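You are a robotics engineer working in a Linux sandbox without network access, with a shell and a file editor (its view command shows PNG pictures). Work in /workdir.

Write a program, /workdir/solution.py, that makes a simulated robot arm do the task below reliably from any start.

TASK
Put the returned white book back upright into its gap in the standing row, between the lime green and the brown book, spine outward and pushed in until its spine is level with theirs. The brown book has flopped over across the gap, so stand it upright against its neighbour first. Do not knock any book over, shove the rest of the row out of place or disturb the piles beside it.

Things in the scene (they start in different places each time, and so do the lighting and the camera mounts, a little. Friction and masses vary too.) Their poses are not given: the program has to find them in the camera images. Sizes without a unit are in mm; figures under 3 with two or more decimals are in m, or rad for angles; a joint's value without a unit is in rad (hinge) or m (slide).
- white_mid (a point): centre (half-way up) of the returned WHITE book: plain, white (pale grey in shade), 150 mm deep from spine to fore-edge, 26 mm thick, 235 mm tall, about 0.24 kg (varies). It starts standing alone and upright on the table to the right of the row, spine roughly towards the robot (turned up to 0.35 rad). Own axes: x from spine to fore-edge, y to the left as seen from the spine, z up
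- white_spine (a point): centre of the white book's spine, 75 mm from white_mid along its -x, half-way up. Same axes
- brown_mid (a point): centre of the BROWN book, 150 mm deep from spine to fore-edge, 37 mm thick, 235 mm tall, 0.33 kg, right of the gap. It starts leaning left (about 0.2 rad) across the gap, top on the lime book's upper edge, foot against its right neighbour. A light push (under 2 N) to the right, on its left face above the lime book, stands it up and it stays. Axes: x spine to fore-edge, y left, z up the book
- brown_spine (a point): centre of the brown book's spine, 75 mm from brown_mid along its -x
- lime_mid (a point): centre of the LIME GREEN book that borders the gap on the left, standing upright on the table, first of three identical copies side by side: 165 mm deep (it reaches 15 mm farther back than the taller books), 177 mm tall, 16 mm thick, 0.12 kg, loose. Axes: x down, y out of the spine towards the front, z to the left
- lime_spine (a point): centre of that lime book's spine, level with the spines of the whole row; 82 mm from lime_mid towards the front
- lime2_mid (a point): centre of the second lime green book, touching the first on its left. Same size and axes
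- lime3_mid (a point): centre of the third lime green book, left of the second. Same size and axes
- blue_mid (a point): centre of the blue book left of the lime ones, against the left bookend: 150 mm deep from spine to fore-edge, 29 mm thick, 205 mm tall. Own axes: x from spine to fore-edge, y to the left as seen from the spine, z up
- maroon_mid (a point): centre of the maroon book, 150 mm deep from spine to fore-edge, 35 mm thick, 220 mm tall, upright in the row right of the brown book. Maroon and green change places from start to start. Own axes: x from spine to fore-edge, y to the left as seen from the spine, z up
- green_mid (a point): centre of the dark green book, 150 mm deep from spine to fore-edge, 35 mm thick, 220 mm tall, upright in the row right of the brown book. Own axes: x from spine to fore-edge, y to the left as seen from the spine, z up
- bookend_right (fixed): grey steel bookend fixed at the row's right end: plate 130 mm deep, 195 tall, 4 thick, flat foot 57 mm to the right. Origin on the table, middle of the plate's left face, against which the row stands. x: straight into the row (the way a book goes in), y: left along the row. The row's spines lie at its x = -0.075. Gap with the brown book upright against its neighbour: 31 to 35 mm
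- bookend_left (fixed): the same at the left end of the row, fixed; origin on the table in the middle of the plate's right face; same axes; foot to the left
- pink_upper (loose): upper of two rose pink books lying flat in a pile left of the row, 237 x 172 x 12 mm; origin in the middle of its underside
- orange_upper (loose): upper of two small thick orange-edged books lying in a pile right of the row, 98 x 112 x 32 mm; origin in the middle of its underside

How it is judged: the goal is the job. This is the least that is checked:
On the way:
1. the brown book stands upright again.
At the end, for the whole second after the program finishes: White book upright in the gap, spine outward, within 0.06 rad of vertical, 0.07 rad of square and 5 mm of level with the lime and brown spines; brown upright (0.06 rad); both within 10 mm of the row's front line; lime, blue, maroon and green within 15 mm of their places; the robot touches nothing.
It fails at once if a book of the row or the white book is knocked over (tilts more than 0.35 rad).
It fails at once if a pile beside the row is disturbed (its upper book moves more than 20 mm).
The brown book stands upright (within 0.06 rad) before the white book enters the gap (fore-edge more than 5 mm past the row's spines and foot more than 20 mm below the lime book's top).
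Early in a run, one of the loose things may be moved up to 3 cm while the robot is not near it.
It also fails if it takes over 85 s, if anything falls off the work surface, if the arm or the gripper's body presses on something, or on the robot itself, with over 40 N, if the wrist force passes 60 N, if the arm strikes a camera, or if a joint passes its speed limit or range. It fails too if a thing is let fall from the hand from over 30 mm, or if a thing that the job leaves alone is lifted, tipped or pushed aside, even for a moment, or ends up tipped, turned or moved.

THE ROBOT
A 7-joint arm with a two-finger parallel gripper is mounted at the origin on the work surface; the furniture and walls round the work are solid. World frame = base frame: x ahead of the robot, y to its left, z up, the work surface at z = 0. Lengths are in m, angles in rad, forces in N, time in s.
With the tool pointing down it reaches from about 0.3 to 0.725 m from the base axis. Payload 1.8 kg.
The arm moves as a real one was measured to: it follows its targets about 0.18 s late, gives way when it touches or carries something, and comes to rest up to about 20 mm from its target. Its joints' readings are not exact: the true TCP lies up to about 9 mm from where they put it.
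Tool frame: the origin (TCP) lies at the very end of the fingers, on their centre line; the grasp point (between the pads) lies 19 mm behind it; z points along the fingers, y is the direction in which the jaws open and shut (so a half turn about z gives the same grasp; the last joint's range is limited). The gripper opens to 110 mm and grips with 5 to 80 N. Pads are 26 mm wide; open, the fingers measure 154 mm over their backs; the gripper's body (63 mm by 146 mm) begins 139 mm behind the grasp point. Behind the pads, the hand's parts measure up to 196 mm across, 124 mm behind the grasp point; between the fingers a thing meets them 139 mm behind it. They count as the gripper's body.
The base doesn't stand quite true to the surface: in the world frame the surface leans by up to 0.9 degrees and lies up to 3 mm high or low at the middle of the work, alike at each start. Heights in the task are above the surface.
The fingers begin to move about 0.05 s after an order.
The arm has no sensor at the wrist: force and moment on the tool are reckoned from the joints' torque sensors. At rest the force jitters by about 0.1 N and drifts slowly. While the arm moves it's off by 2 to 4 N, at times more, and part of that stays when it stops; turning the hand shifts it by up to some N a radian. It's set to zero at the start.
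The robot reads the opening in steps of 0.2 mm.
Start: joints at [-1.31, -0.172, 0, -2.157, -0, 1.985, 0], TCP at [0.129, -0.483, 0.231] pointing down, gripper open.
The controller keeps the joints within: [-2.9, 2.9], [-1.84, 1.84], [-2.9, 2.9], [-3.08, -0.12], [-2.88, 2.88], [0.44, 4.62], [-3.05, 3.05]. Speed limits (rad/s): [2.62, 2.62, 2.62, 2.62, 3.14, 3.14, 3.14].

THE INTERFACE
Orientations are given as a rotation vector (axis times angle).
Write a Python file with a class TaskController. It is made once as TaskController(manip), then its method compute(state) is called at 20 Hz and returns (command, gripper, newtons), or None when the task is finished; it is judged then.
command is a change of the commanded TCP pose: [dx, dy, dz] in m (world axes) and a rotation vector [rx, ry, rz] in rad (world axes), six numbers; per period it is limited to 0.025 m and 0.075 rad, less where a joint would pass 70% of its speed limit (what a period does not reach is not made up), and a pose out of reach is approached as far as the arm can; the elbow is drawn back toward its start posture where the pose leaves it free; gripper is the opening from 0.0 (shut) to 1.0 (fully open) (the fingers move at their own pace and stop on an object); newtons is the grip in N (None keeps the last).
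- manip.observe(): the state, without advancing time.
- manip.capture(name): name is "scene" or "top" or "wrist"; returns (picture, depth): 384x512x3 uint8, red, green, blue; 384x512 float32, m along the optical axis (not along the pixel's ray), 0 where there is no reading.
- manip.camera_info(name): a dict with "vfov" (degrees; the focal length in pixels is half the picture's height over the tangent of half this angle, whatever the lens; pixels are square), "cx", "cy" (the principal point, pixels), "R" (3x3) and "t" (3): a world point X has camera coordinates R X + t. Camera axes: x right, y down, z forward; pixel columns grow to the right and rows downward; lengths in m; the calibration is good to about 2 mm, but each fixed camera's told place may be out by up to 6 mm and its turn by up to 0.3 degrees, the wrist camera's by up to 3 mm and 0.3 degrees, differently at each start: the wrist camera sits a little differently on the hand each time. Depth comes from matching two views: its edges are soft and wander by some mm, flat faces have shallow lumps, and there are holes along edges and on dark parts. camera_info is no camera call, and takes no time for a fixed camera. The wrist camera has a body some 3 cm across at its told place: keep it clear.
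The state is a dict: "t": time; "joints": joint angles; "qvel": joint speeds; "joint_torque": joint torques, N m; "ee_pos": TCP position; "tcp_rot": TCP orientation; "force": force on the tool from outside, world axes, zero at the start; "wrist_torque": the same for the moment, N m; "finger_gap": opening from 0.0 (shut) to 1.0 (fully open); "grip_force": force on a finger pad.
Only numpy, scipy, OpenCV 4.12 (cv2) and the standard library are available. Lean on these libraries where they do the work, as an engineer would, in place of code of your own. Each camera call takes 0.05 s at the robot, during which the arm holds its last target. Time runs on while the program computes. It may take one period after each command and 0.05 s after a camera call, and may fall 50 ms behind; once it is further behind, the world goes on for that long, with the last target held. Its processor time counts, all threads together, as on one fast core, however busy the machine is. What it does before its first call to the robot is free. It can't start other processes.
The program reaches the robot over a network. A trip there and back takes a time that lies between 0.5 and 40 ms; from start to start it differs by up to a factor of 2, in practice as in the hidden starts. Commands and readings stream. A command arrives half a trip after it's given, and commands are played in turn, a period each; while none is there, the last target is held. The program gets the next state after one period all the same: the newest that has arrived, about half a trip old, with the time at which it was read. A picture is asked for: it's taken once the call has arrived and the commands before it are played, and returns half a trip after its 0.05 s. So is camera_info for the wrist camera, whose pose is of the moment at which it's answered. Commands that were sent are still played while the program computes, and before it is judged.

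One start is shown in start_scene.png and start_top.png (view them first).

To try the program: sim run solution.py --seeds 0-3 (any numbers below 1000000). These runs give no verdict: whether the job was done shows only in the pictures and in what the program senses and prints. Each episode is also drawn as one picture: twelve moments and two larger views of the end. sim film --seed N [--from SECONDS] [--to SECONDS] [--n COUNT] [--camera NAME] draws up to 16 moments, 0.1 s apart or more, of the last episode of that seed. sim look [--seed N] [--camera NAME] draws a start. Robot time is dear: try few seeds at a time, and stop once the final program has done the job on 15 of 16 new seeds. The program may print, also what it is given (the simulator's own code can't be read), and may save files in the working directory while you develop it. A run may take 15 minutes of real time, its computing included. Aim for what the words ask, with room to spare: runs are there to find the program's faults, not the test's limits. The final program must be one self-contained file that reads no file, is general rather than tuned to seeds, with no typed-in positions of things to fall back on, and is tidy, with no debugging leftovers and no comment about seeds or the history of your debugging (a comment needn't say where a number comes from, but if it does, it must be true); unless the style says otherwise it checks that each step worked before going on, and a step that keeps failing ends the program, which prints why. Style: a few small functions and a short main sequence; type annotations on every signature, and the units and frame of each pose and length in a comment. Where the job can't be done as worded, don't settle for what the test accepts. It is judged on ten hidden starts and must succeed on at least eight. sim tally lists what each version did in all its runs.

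View /workdir/start_scene.png

View /workdir/start_top.png

```bash
cd /workdir; ls -la; sim --help; sim run --help; sim look --help; sim film --help; nproc; python3 -c "import matplotlib; print('mpl')"
```

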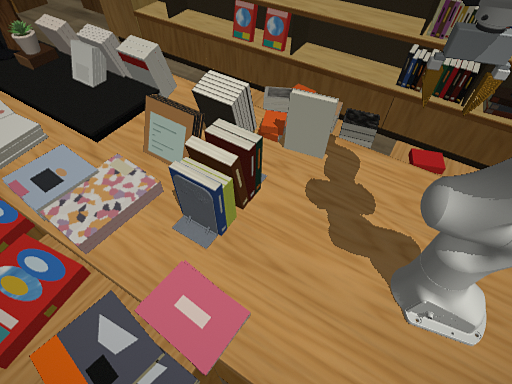

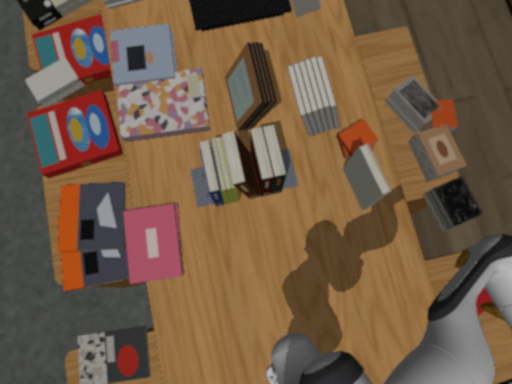

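```text
total 596
drwxr-xr-x  3 agent agent   4096 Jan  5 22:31 .
drwxr-xr-x 23 root  root    4096 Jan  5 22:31 ..
drwxr-xr-x  2 agent agent   4096 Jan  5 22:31 pics
-rw-r--r--  1 agent agent 313047 Jan  1  1970 start_scene.png
-rw-r--r--  1 agent agent 278630 Jan  1  1970 start_top.png
usage: sim [-h] {run,look,film,tally} ...

positional arguments:
  {run,look,film,tally}

options:
  -h, --help            show this help message and exit
usage: sim run [-h] [--seeds SEEDS] [--film] program

positional arguments:
  program

options:
  -h, --help     show this help message and exit
  --seeds SEEDS
  --film
usage: sim look [-h] [--seed SEED] [--camera CAMERA]

options:
  -h, --help       show this help message and exit
  --seed SEED
  --camera CAMERA
usage: sim film [-h] [--seed SEED] [--from START] [--to STOP] [--n N]
                [--camera CAMERA]

options:
  -h, --help       show this help message and exit
  --seed SEED
  --from START
  --to STOP
  --n N
  --camera CAMERA
4
Traceback (most recent call last):
  File "<string>", line 1, in <module>
    import matplotlib; print('mpl')
    ^^^^^^^^^^^^^^^^^
ModuleNotFoundError: No module named 'matplotlib'
```

```bash
cd /workdir; mkdir -p data; cat > grab.py <<'E'
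import numpy as np, pickle, time, os
class TaskController:
    def __init__(s, m):
        s.m=m
    def compute(s, st):
        d={'st':st}
        for n in ('scene','top','wrist'):
            d[n]=(s.m.capture(n), s.m.camera_info(n))
            print(n, d[n][1])
        print(st)
        k=len(os.listdir('data'))
        pickle.dump(d, open('data/g%d_%d.pkl'%(k,int(abs(d['top'][1]['t'][0])*1e6)),'wb'))
        return None
E
time sim run grab.py --seeds 0-3; ls data pics
```

```text
seed 0: ran (1.51 s)
  peaks (forces smoothed over 0.04 s; joint_speed as a share of its limit): {'wrist_N': 0.07, 'joint_speed': 0.0}
  printed:
    scene {'vfov': 65.33587185453587, 'cx': 256.38088893040555, 'cy': 191.7696345163633, 'R': array([[-0.8756619 , -0.48281554, -0.01026582],
           [-0.36774243,  0.680436  , -0.63385516],
           [ 0.31302036, -0.55126763, -0.77338364]]), 't': array([0.42489238, 0.24509369, 0.75332664])}
    top {'vfov': 47.25996049264958, 'cx': 257.1827719933655, 'cy': 191.3385033452118, 'R': array([[-0.29859727, -0.95436758,  0.00471043],
           [-0.93158049,  0.29038831, -0.21870624],
           [ 0.2073583 , -0.06969324, -0.97577938]]), 't': array([0.17685316, 0.49924539, 1.30447466])}
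    wrist {'vfov': 67.70512504609732, 'cx': 253.35792688327322, 'cy': 193.49890020304514, 'R': array([[-9.66023307e-01, -2.58454965e-01, -2.83926412e-05],
           [-2.51535922e-01,  9.40136841e-01,  2.29939994e-01],
           [-5.94024403e-02,  2.22134536e-01, -9.73204808e-01]]), 't': array([-0.02078551,  0.45606095,  0.57078914])}
    {'t': 0.0, 'joints': array([-1.31000278e+00, -1.72919264e-01,  4.86333748e-06, -2.15991620e+00,
            5.90944768e-08,  1.98509279e+00,  5.06988603e-06]), 'qvel': array([-1.86811866e-03, -4.34099930e-04, -1.31458899e-03,  1.69968011e-05,
            9.29238422e-04,  2.63766143e-03, -4.05820605e-05]), 'joint_torque': array([ 1.51281010e-01, -2.70476699e+01,  2.69945179e-03,  2.54249738e+01,
            7.34214178e-01,  2.72429609e+00, -1.81859223e-03]), 'ee_pos': array([ 0.12861856, -0.48194055,  0.23022569]), 'tcp_rot': array([-2.49051050e+00,  1.91302730e+00,  2.37191008e-03]), 'force': array([0., 0., 0.]), 'wrist_torque': array([-0.0023322 , -0.00150856, -0.003508  ]), 'grip_force': 0.0, 'finger_gap': 0.9993846153846154}
seed 1: ran (1.52 s)
  peaks (forces smoothed over 0.04 s; joint_speed as a share of its limit): {'wrist_N': 0.07, 'joint_speed': 0.0}
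  printed:
    scene {'vfov': 65.33587185453587, 'cx': 256.38088893040555, 'cy': 191.7696345163633, 'R': array([[-0.83947199, -0.54340058,  0.00160782],
           [-0.42198061,  0.65002653, -0.63197934],
           [ 0.34237281, -0.53120742, -0.77498357]]), 't': array([0.4589467 , 0.26626106, 0.74496812])}
    top {'vfov': 47.25996049264958, 'cx': 257.1827719933655, 'cy': 191.3385033452118, 'R': array([[-0.39028365, -0.9206898 , -0.00299359],
           [-0.90222301,  0.3830995 , -0.19806167],
           [ 0.1835002 , -0.07459935, -0.98018499]]), 't': array([0.19635377, 0.45582006, 1.31189645])}
    wrist {'vfov': 67.70512504609732, 'cx': 253.35792688327322, 'cy': 193.49890020304514, 'R': array([[-9.66023302e-01, -2.58454985e-01, -2.83936774e-05],
           [-2.51535942e-01,  9.40136839e-01,  2.29939979e-01],
           [-5.94024399e-02,  2.22134520e-01, -9.73204811e-01]]), 't': array([-0.02078321,  0.45606224,  0.57078507])}
    {'t': 0.0, 'joints': array([-1.30999962e+00, -1.72916363e-01,  4.47787510e-07, -2.15991935e+00,
            9.53507620e-07,  1.98510116e+00, -1.18834338e-06]), 'qvel': array([-0.0016143 ,  0.00021051,  0.00199696,  0.00151857,  0.00114712,
            0.00132015,  0.00045669]), 'joint_torque': array([ 1.52840853e-01, -2.70360632e+01,  8.27922407e-03,  2.54387903e+01,
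            7.44553294e-01,  2.72875389e+00, -2.00032221e-03]), 'ee_pos': array([ 0.12861864, -0.48194185,  0.23022349]), 'tcp_rot': array([-2.49051514e+00,  1.91302153e+00,  2.36750305e-03]), 'force': array([0., 0., 0.]), 'wrist_torque': array([ 0.00346173, -0.00792029,  0.0023433 ]), 'grip_force': 0.0, 'finger_gap': 0.9993846153846154}
seed 2: ran (1.52 s)
  peaks (forces smoothed over 0.04 s; joint_speed as a share of its limit): {'wrist_N': 0.07, 'joint_speed': 0.0}
  printed:
    scene {'vfov': 65.33587185453587, 'cx': 256.38088893040555, 'cy': 191.7696345163633, 'R': array([[-0.84999113, -0.52676041,  0.00620869],
           [-0.41230147,  0.65786941, -0.63025021],
           [ 0.32790636, -0.53826694, -0.77636726]]), 't': array([0.42266048, 0.26646062, 0.75432489])}
    top {'vfov': 47.25996049264958, 'cx': 257.1827719933655, 'cy': 191.3385033452118, 'R': array([[-0.32379697, -0.94611225, -0.00520981],
           [-0.92420958,  0.31746977, -0.21224889],
           [ 0.20246523, -0.06391059, -0.97720175]]), 't': array([0.17430269, 0.48360185, 1.33255779])}
    wrist {'vfov': 67.70512504609732, 'cx': 253.35792688327322, 'cy': 193.49890020304514, 'R': array([[-9.66023337e-01, -2.58454854e-01, -2.84468889e-05],
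           [-2.51535822e-01,  9.40136853e-01,  2.29940055e-01],
           [-5.94023792e-02,  2.22134614e-01, -9.73204794e-01]]), 't': array([-0.02077862,  0.45606784,  0.57078048])}
    {'t': 0.0, 'joints': array([-1.30999536e+00, -1.72916254e-01,  2.48416050e-06, -2.15991650e+00,
           -2.49124414e-06,  1.98510370e+00,  9.21740759e-07]), 'qvel': array([ 9.49605887e-04,  9.03039122e-04,  1.16309477e-03, -1.24840035e-03,
            9.32847814e-04,  4.34502602e-04, -7.98463769e-05]), 'joint_torque': array([ 1.51071620e-01, -2.70467168e+01, -9.06793311e-03,  2.54248472e+01,
            7.37393962e-01,  2.72508382e+00, -1.43730923e-02]), 'ee_pos': array([ 0.12862122, -0.48194333,  0.23022501]), 'tcp_rot': array([-2.49052521e+00,  1.91301828e+00,  2.36428014e-03]), 'force': array([0., 0., 0.]), 'wrist_torque': array([ 0.00087183,  0.00454837, -0.00247721]), 'grip_force': 0.0, 'finger_gap': 0.9993846153846154}
seed 3: ran (1.55 s)
  peaks (forces smoothed over 0.04 s; joint_speed as a share of its limit): {'wrist_N': 0.07, 'joint_speed': 0.0}
  printed:
    scene {'vfov': 65.33587185453587, 'cx': 256.38088893040555, 'cy': 191.7696345163633, 'R': array([[-0.83843849, -0.54463073,  0.01995686],
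           [-0.43473816,  0.64628228, -0.62715384],
           [ 0.32866949, -0.53450593, -0.7786397 ]]), 't': array([0.43218568, 0.27360519, 0.7605159 ])}
    top {'vfov': 47.25996049264958, 'cx': 257.1827719933655, 'cy': 191.3385033452118, 'R': array([[-0.30043329, -0.95379189,  0.00456826],
           [-0.9345582 ,  0.29341089, -0.20127352],
           [ 0.19063267, -0.06473857, -0.97952443]]), 't': array([0.16002325, 0.48622477, 1.33067214])}
    wrist {'vfov': 67.70512504609732, 'cx': 253.35792688327322, 'cy': 193.49890020304514, 'R': array([[-9.66023369e-01, -2.58454733e-01, -2.84573917e-05],
           [-2.51535708e-01,  9.40136891e-01,  2.29940020e-01],
           [-5.94023325e-02,  2.22134591e-01, -9.73204802e-01]]), 't': array([-0.02078333,  0.4560637 ,  0.57078727])}
    {'t': 0.0, 'joints': array([-1.30999843e+00, -1.72916824e-01, -6.78223165e-07, -2.15991686e+00,
            5.21487953e-06,  1.98509949e+00,  1.92013432e-06]), 'qvel': array([ 4.35820490e-05,  1.24560485e-03, -2.19626749e-04, -8.44269219e-04,
            9.19239630e-05, -1.05347148e-03, -3.06198101e-04]), 'joint_torque': array([ 1.62855464e-01, -2.70417604e+01, -3.00819375e-03,  2.54142473e+01,
            7.37092208e-01,  2.73182066e+00,  4.22049381e-04]), 'ee_pos': array([ 0.12862   , -0.48194204,  0.23022475]), 'tcp_rot': array([-2.49050865e+00,  1.91302594e+00,  2.36198333e-03]), 'force': array([0., 0., 0.]), 'wrist_torque': array([-0.00230393, -0.00320289, -0.00489777]), 'grip_force': 0.0, 'finger_gap': 0.9993846153846154}
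4 run
data:
g0_174302.pkl
g1_176853.pkl
g2_196353.pkl
g3_160023.pkl

pics:

real	0m7.847s
user	0m0.044s
sys	0m0.004s
```

```bash
cd /workdir; cat > viz.py <<'E'
import numpy as np, cv2, pickle, glob
from scipy.spatial.transform import Rotation as Ro
def cloud(dep,info):
    f=192/np.tan(np.radians(info['vfov'])/2)
    v,u=np.mgrid[:384,:512]
    P=np.stack([(u-info['cx'])/f*dep,(v-info['cy'])/f*dep,dep],-1)
    return (P-info['t'])@info['R']
def ortho(P,C,x0=0.1,x1=0.9,y0=-0.6,y1=0.4,res=0.002):
    H=int((x1-x0)/res);W=int((y1-y0)/res)
    im=np.zeros((H,W,3),np.uint8);h=np.zeros((H,W))
    o=np.argsort(P[:,2]);P=P[o];C=C[o]
    r=((x1-P[:,0])/res).astype(int);c=((y1-P[:,1])/res).astype(int)
    k=(r>=0)&(r<H)&(c>=0)&(c<W)&(P[:,2]<0.3)
    im[r[k],c[k]]=C[k];h[r[k],c[k]]=P[k,2]
    return im[...,::-1],cv2.applyColorMap(np.clip(h/0.26*255,0,255).astype(np.uint8),cv2.COLORMAP_JET)
if __name__=='__main__':
    rows=[];r2=[]
    for f in sorted(glob.glob('data/g*.pkl')):
        d=pickle.load(open(f,'rb'));row=[];o=[]
        for n in('scene','top'):
            (im,dep),info=d[n];P=cloud(dep,info)
            hm=cv2.applyColorMap(np.clip(P[...,2]/0.26*255,0,255).astype(np.uint8),cv2.COLORMAP_JET);hm[dep==0]=0
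            row+=[im[...,::-1],hm]
            print(n,-info['R'].T@info['t'])
            o+=ortho(P[dep>0],im[dep>0])
        rows.append(np.hstack(row));r2.append(np.hstack(o))
        info=d['wrist'][1];Rt=Ro.from_rotvec(d['st']['tcp_rot']).as_matrix()
        print(Rt.T@(-info['R'].T@info['t']-d['st']['ee_pos']),Rt.T@info['R'].T, Rt)
    cv2.imwrite('a.png',np.vstack(rows));cv2.imwrite('b.png',np.vstack(r2));cv2.imwrite('c.png',d['wrist'][0][0][...,::-1])
E
python3 viz.py
```

View /workdir/a.png

View /workdir/b.png

View /workdir/c.png

```text
scene [0.22177184 0.45337267 0.75094584]
top [0.23359152 0.09654549 1.40572984]
[ 0.07587596  0.02043534 -0.22053668] [[ 6.18922272e-04 -9.73638944e-01 -2.28093894e-01]
 [ 9.99999808e-01  6.09445397e-04  1.11981872e-04]
 [ 2.99808623e-05 -2.28093920e-01  9.73639134e-01]] [[ 2.57856498e-01 -9.66183101e-01 -4.91651736e-04]
 [-9.66181365e-01 -2.57856967e-01  1.83170491e-03]
 [-1.89653816e-03  2.70772970e-06 -9.99998202e-01]]
scene [0.22638684 0.45365867 0.74232626]
top [0.24740149 0.11472096 1.3812345 ]
[ 0.07587311  0.02043908 -0.22054666] [[ 6.29297551e-04 -9.73640687e-01 -2.28086424e-01]
 [ 9.99999802e-01  6.19093233e-04  1.16285158e-04]
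 [ 2.79868004e-05 -2.28086452e-01  9.73640883e-01]] [[ 2.57846582e-01 -9.66185747e-01 -4.91744474e-04]
 [-9.66183996e-01 -2.57847051e-01  1.83955612e-03]
 [-1.90414776e-03  7.92384179e-07 -9.99998187e-01]]
scene [0.24257308 0.47204774 0.74487163]
top [0.24715175 0.1040231  1.37676949]
[ 0.07587257  0.02043651 -0.22054446] [[ 6.24601507e-04 -9.73640164e-01 -2.28088670e-01]
 [ 9.99999805e-01  6.14160718e-04  1.16752148e-04]
 [ 2.64085204e-05 -2.28088698e-01  9.73640357e-01]] [[ 2.57851140e-01 -9.66184532e-01 -4.89618598e-04]
 [-9.66182784e-01 -2.57851604e-01  1.83772072e-03]
 [-1.90182627e-03 -7.97321375e-07 -9.99998192e-01]]
scene [0.23134936 0.46505567 0.75513535]
top [0.24881207 0.09611104 1.40055901]
[ 0.07587435  0.02043682 -0.22054497] [[ 6.29082495e-04 -9.73639857e-01 -2.28089965e-01]
 [ 9.99999802e-01  6.17604364e-04  1.21698232e-04]
 [ 2.23791084e-05 -2.28089997e-01  9.73640053e-01]] [[ 2.57846559e-01 -9.66185757e-01 -4.85330109e-04]
 [-9.66184009e-01 -2.57847015e-01  1.83753052e-03]
 [-1.90053674e-03 -4.88273037e-06 -9.99998194e-01]]
```

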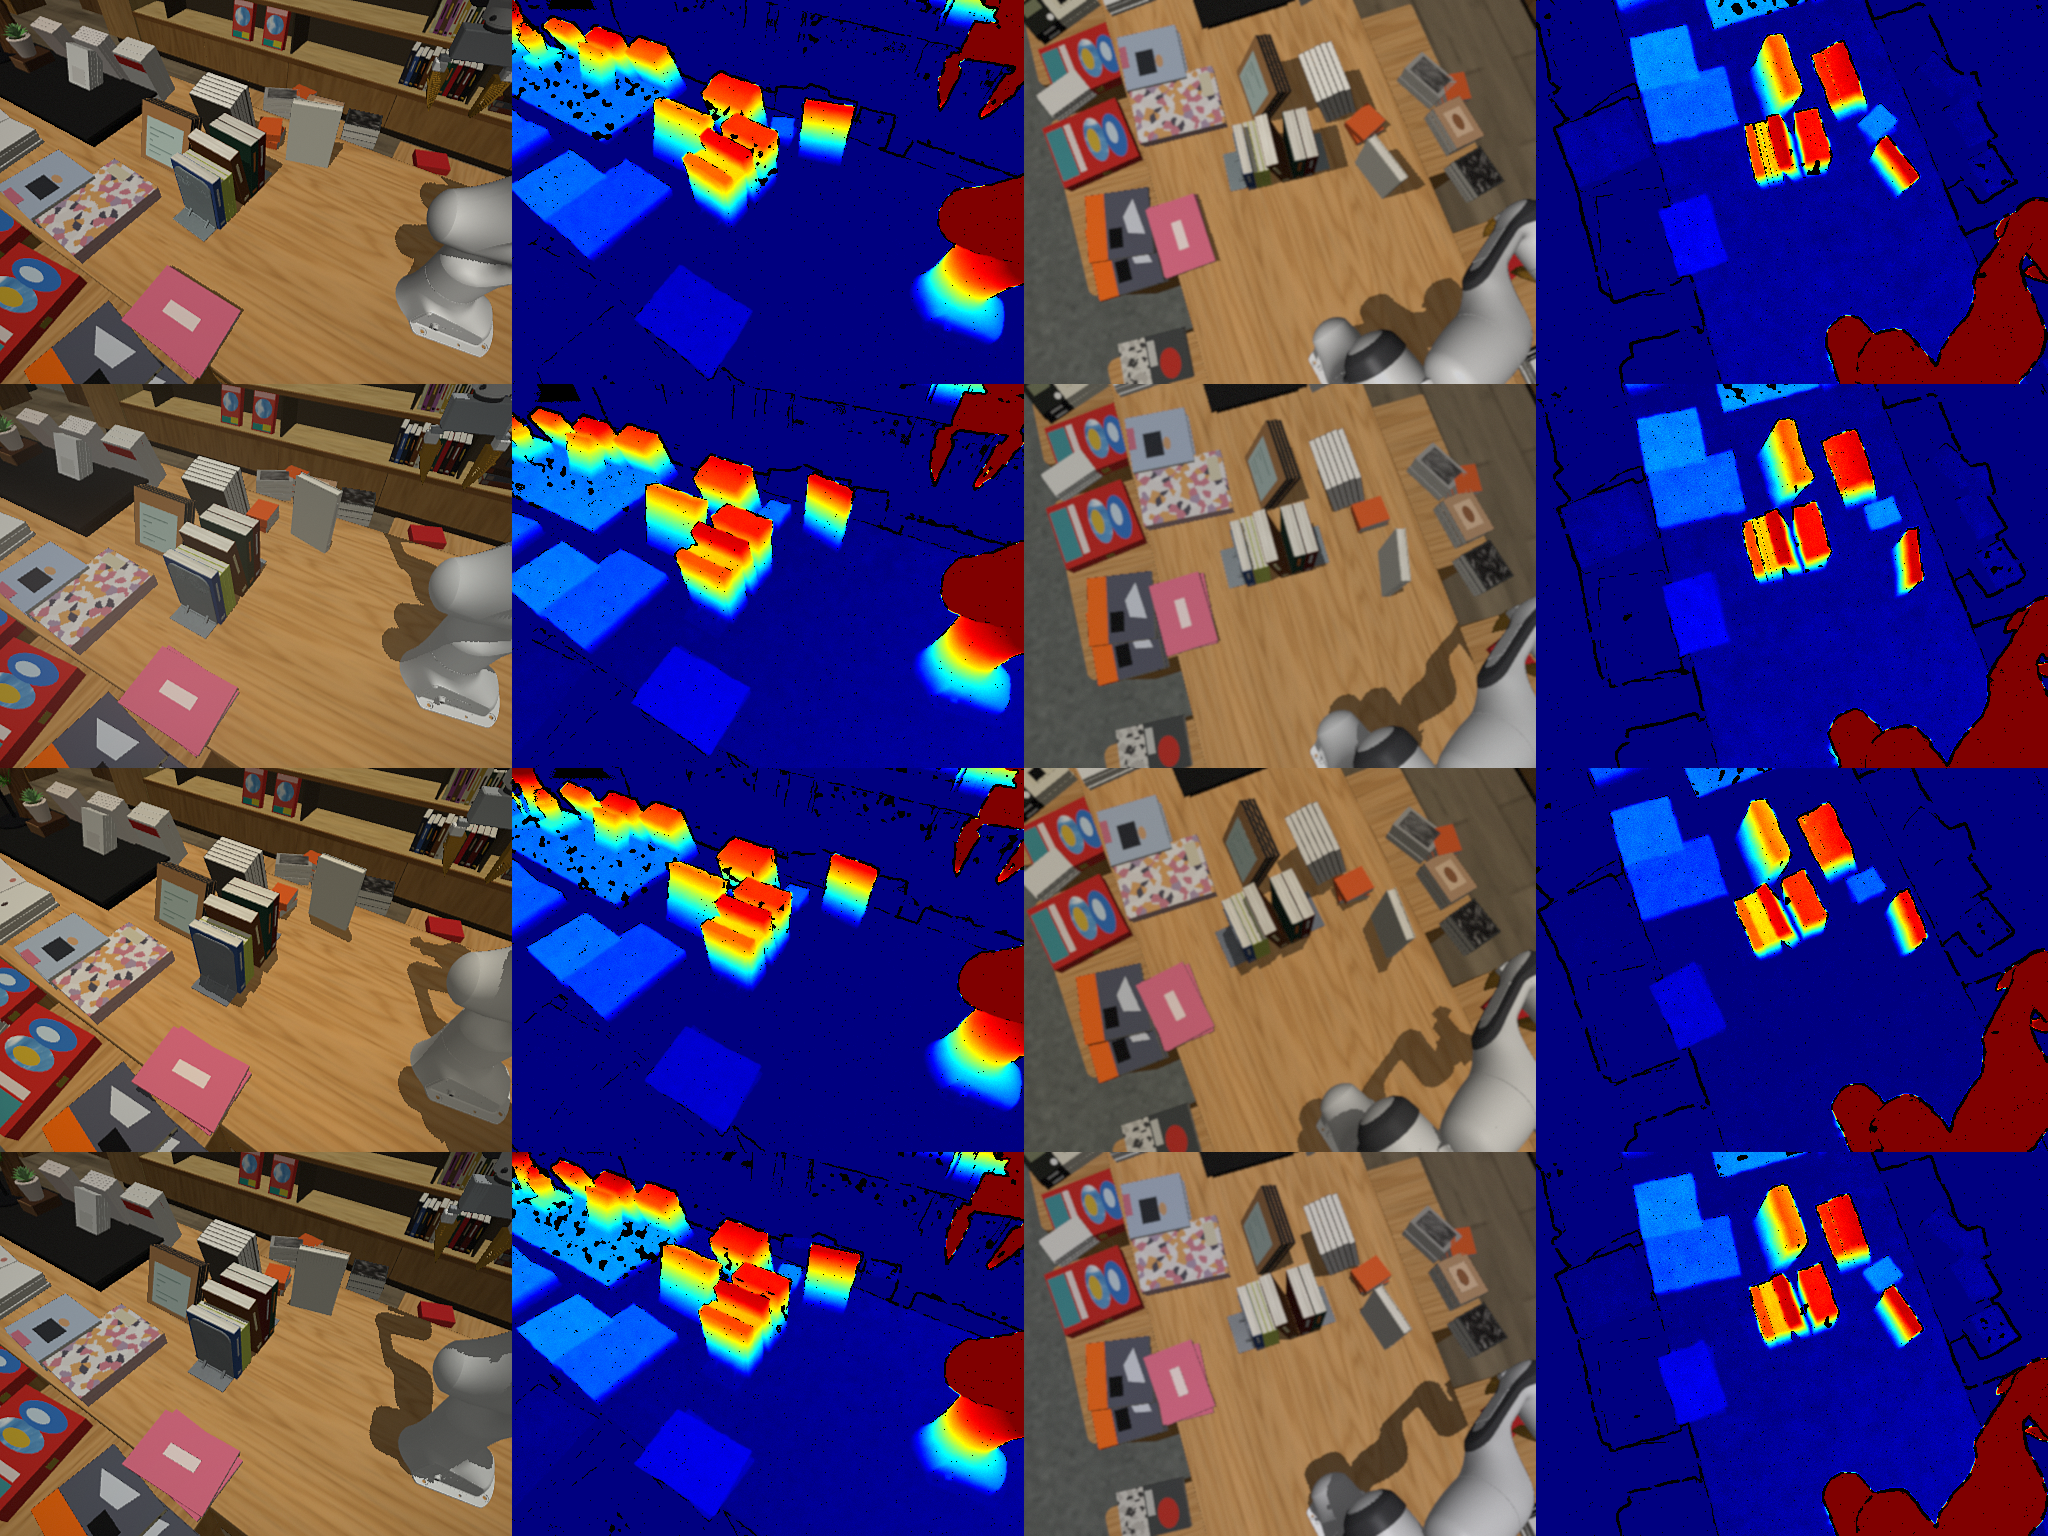

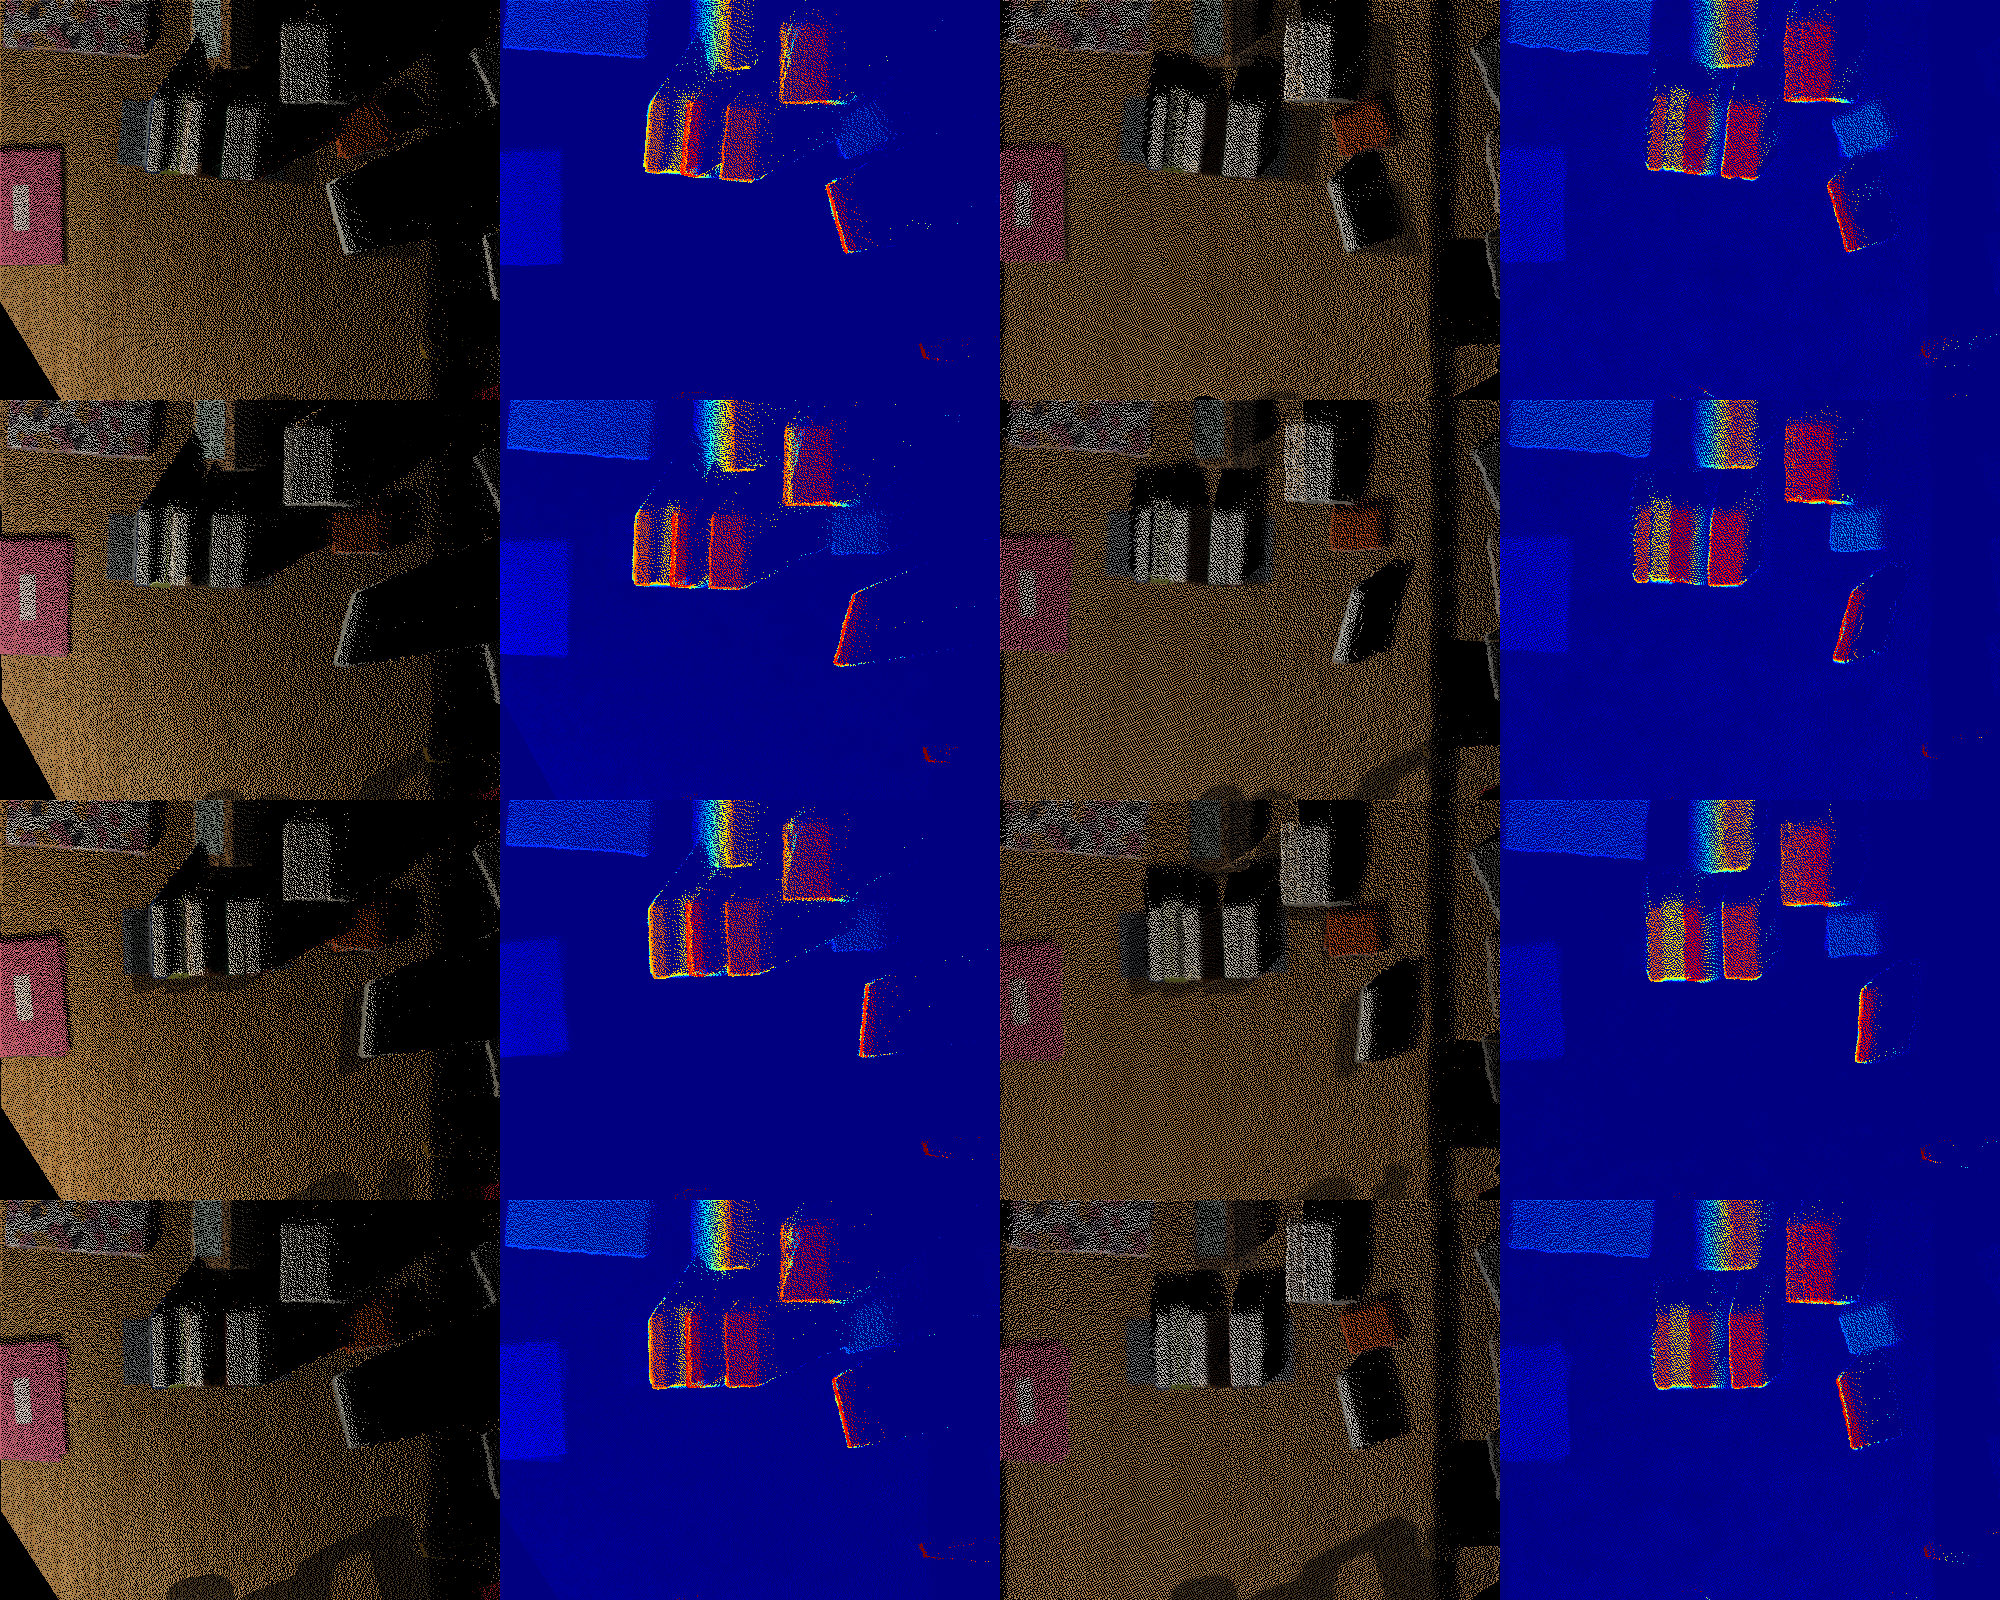

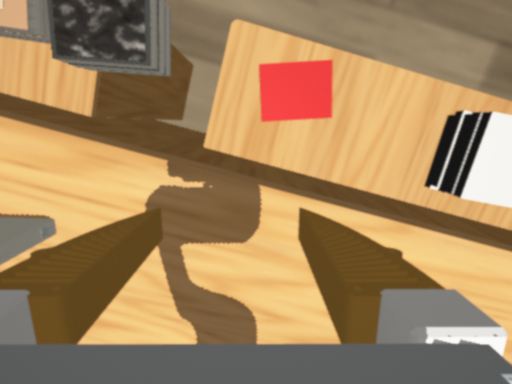

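```bash
cd /workdir; cat > kin.py <<'E'
import numpy as np
from scipy.spatial.transform import Rotation as Ro
from scipy.optimize import least_squares
A=[0,0,0,.0825,-.0825,0,.088];D=[.333,0,.316,0,.384,0,0];AL=np.array([0,-1,1,1,-1,1,1])*np.pi/2
def fk(q,L=0):
    T=np.eye(4)
    for a,d,al,t in zip(A,D,AL,q):
        c,s,ca,sa=np.cos(t),np.sin(t),np.cos(al),np.sin(al)
        T=T@np.array([[c,-s,0,a],[s*ca,c*ca,-sa,-d*sa],[s*sa,c*sa,ca,d*ca],[0,0,0,1]])
    T[:3,3]+=T[:3,2]*L
    return T
q0=np.array([-1.31,-.17292,0,-2.15992,0,1.98509,0])
T=fk(q0);L=T[2,3]-.23022;print(T,L)
for tilt,x,z in [(0,.4,.18),(0,.38,.45),(0,.52,.45),(0,.56,.47),(20,.42,.15),(30,.42,.15),(30,.45,.2),(30,.47,.06),(30,.53,.06),(35,.47,.06),(40,.47,.06),(40,.45,.15),(40,.45,.25),(45,.45,.27),(25,.47,.06),(30,.40,.22)]:
    R=Ro.from_euler('y',-np.radians(tilt)).as_matrix()@np.diag([1,-1,-1])
    def r(p):
        T=fk([0,p[0],0,p[1],0,p[2],0],L);return np.r_[T[:3,3]-[x,0,z],T[:3,2]-R[:,2]]
    s=least_squares(r,[-.2,-2.2,2]);print(tilt,x,z,s.x.round(2),round(s.cost,6))
E
python3 kin.py
python3 - <<'E'
import pickle,glob,cv2,numpy as np
o=[]
for f in sorted(glob.glob('/workdir/data/g*.pkl')):
    d=pickle.load(open(f,'rb'));im=d['scene'][0][0]
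    o.append(cv2.resize(im[100:260,150:290,::-1],None,fx=3,fy=3))
o.append(cv2.resize(im[0:160,372:512,::-1],None,fx=3,fy=3))
cv2.imwrite('/workdir/a.png',np.hstack(o))
dep=d['wrist'][0][1];print(dep[dep>0].min(),dep[200:384:12,100].round(3))
E
```

View /workdir/a.png

```text
[[ 2.57849562e-01 -9.66184952e-01 -4.92493263e-04  1.28788547e-01]
 [-9.66183189e-01 -2.57850033e-01  1.84541214e-03 -4.82581114e-01]
 [-1.90999884e-03  1.20638198e-16 -9.99998176e-01  5.78523389e-01]
 [ 0.00000000e+00  0.00000000e+00  0.00000000e+00  1.00000000e+00]] 0.3483033886903881
0 0.4 0.18 [-0.44 -2.55  2.11] 0.0
0 0.38 0.45 [-0.48 -1.88  1.4 ] 0.0
0 0.52 0.45 [-0.05 -1.45  1.4 ] 0.0
0 0.56 0.47 [ 0.14 -1.16  1.3 ] 0.0
20 0.42 0.15 [-0.66 -2.93  2.63] 0.0
30 0.42 0.15 [-0.78 -3.12  2.86] 0.0
30 0.45 0.2 [-0.76 -2.97  2.73] 0.0
30 0.47 0.06 [-0.18 -3.01  3.36] 0.0
30 0.53 0.06 [-0.03 -2.83  3.32] 0.0
35 0.47 0.06 [-0.12 -3.07  3.56] 0.0
40 0.47 0.06 [-0.01 -3.11  3.79] 0.0
40 0.45 0.15 [-0.63 -3.2   3.26] 0.0
40 0.45 0.25 [-0.98 -3.06  2.78] 0.0
45 0.45 0.27 [-1.07 -3.12  2.83] 0.0
25 0.47 0.06 [-0.21 -2.94  3.17] 0.0
30 0.4 0.22 [-1.06 -3.05  2.52] 0.0
0.05600614 [0.455 0.461 0.466 0.171 0.154 0.138 0.136 0.138 0.138 0.138 0.51  0.515
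 0.076 0.064 0.062 0.058]
```

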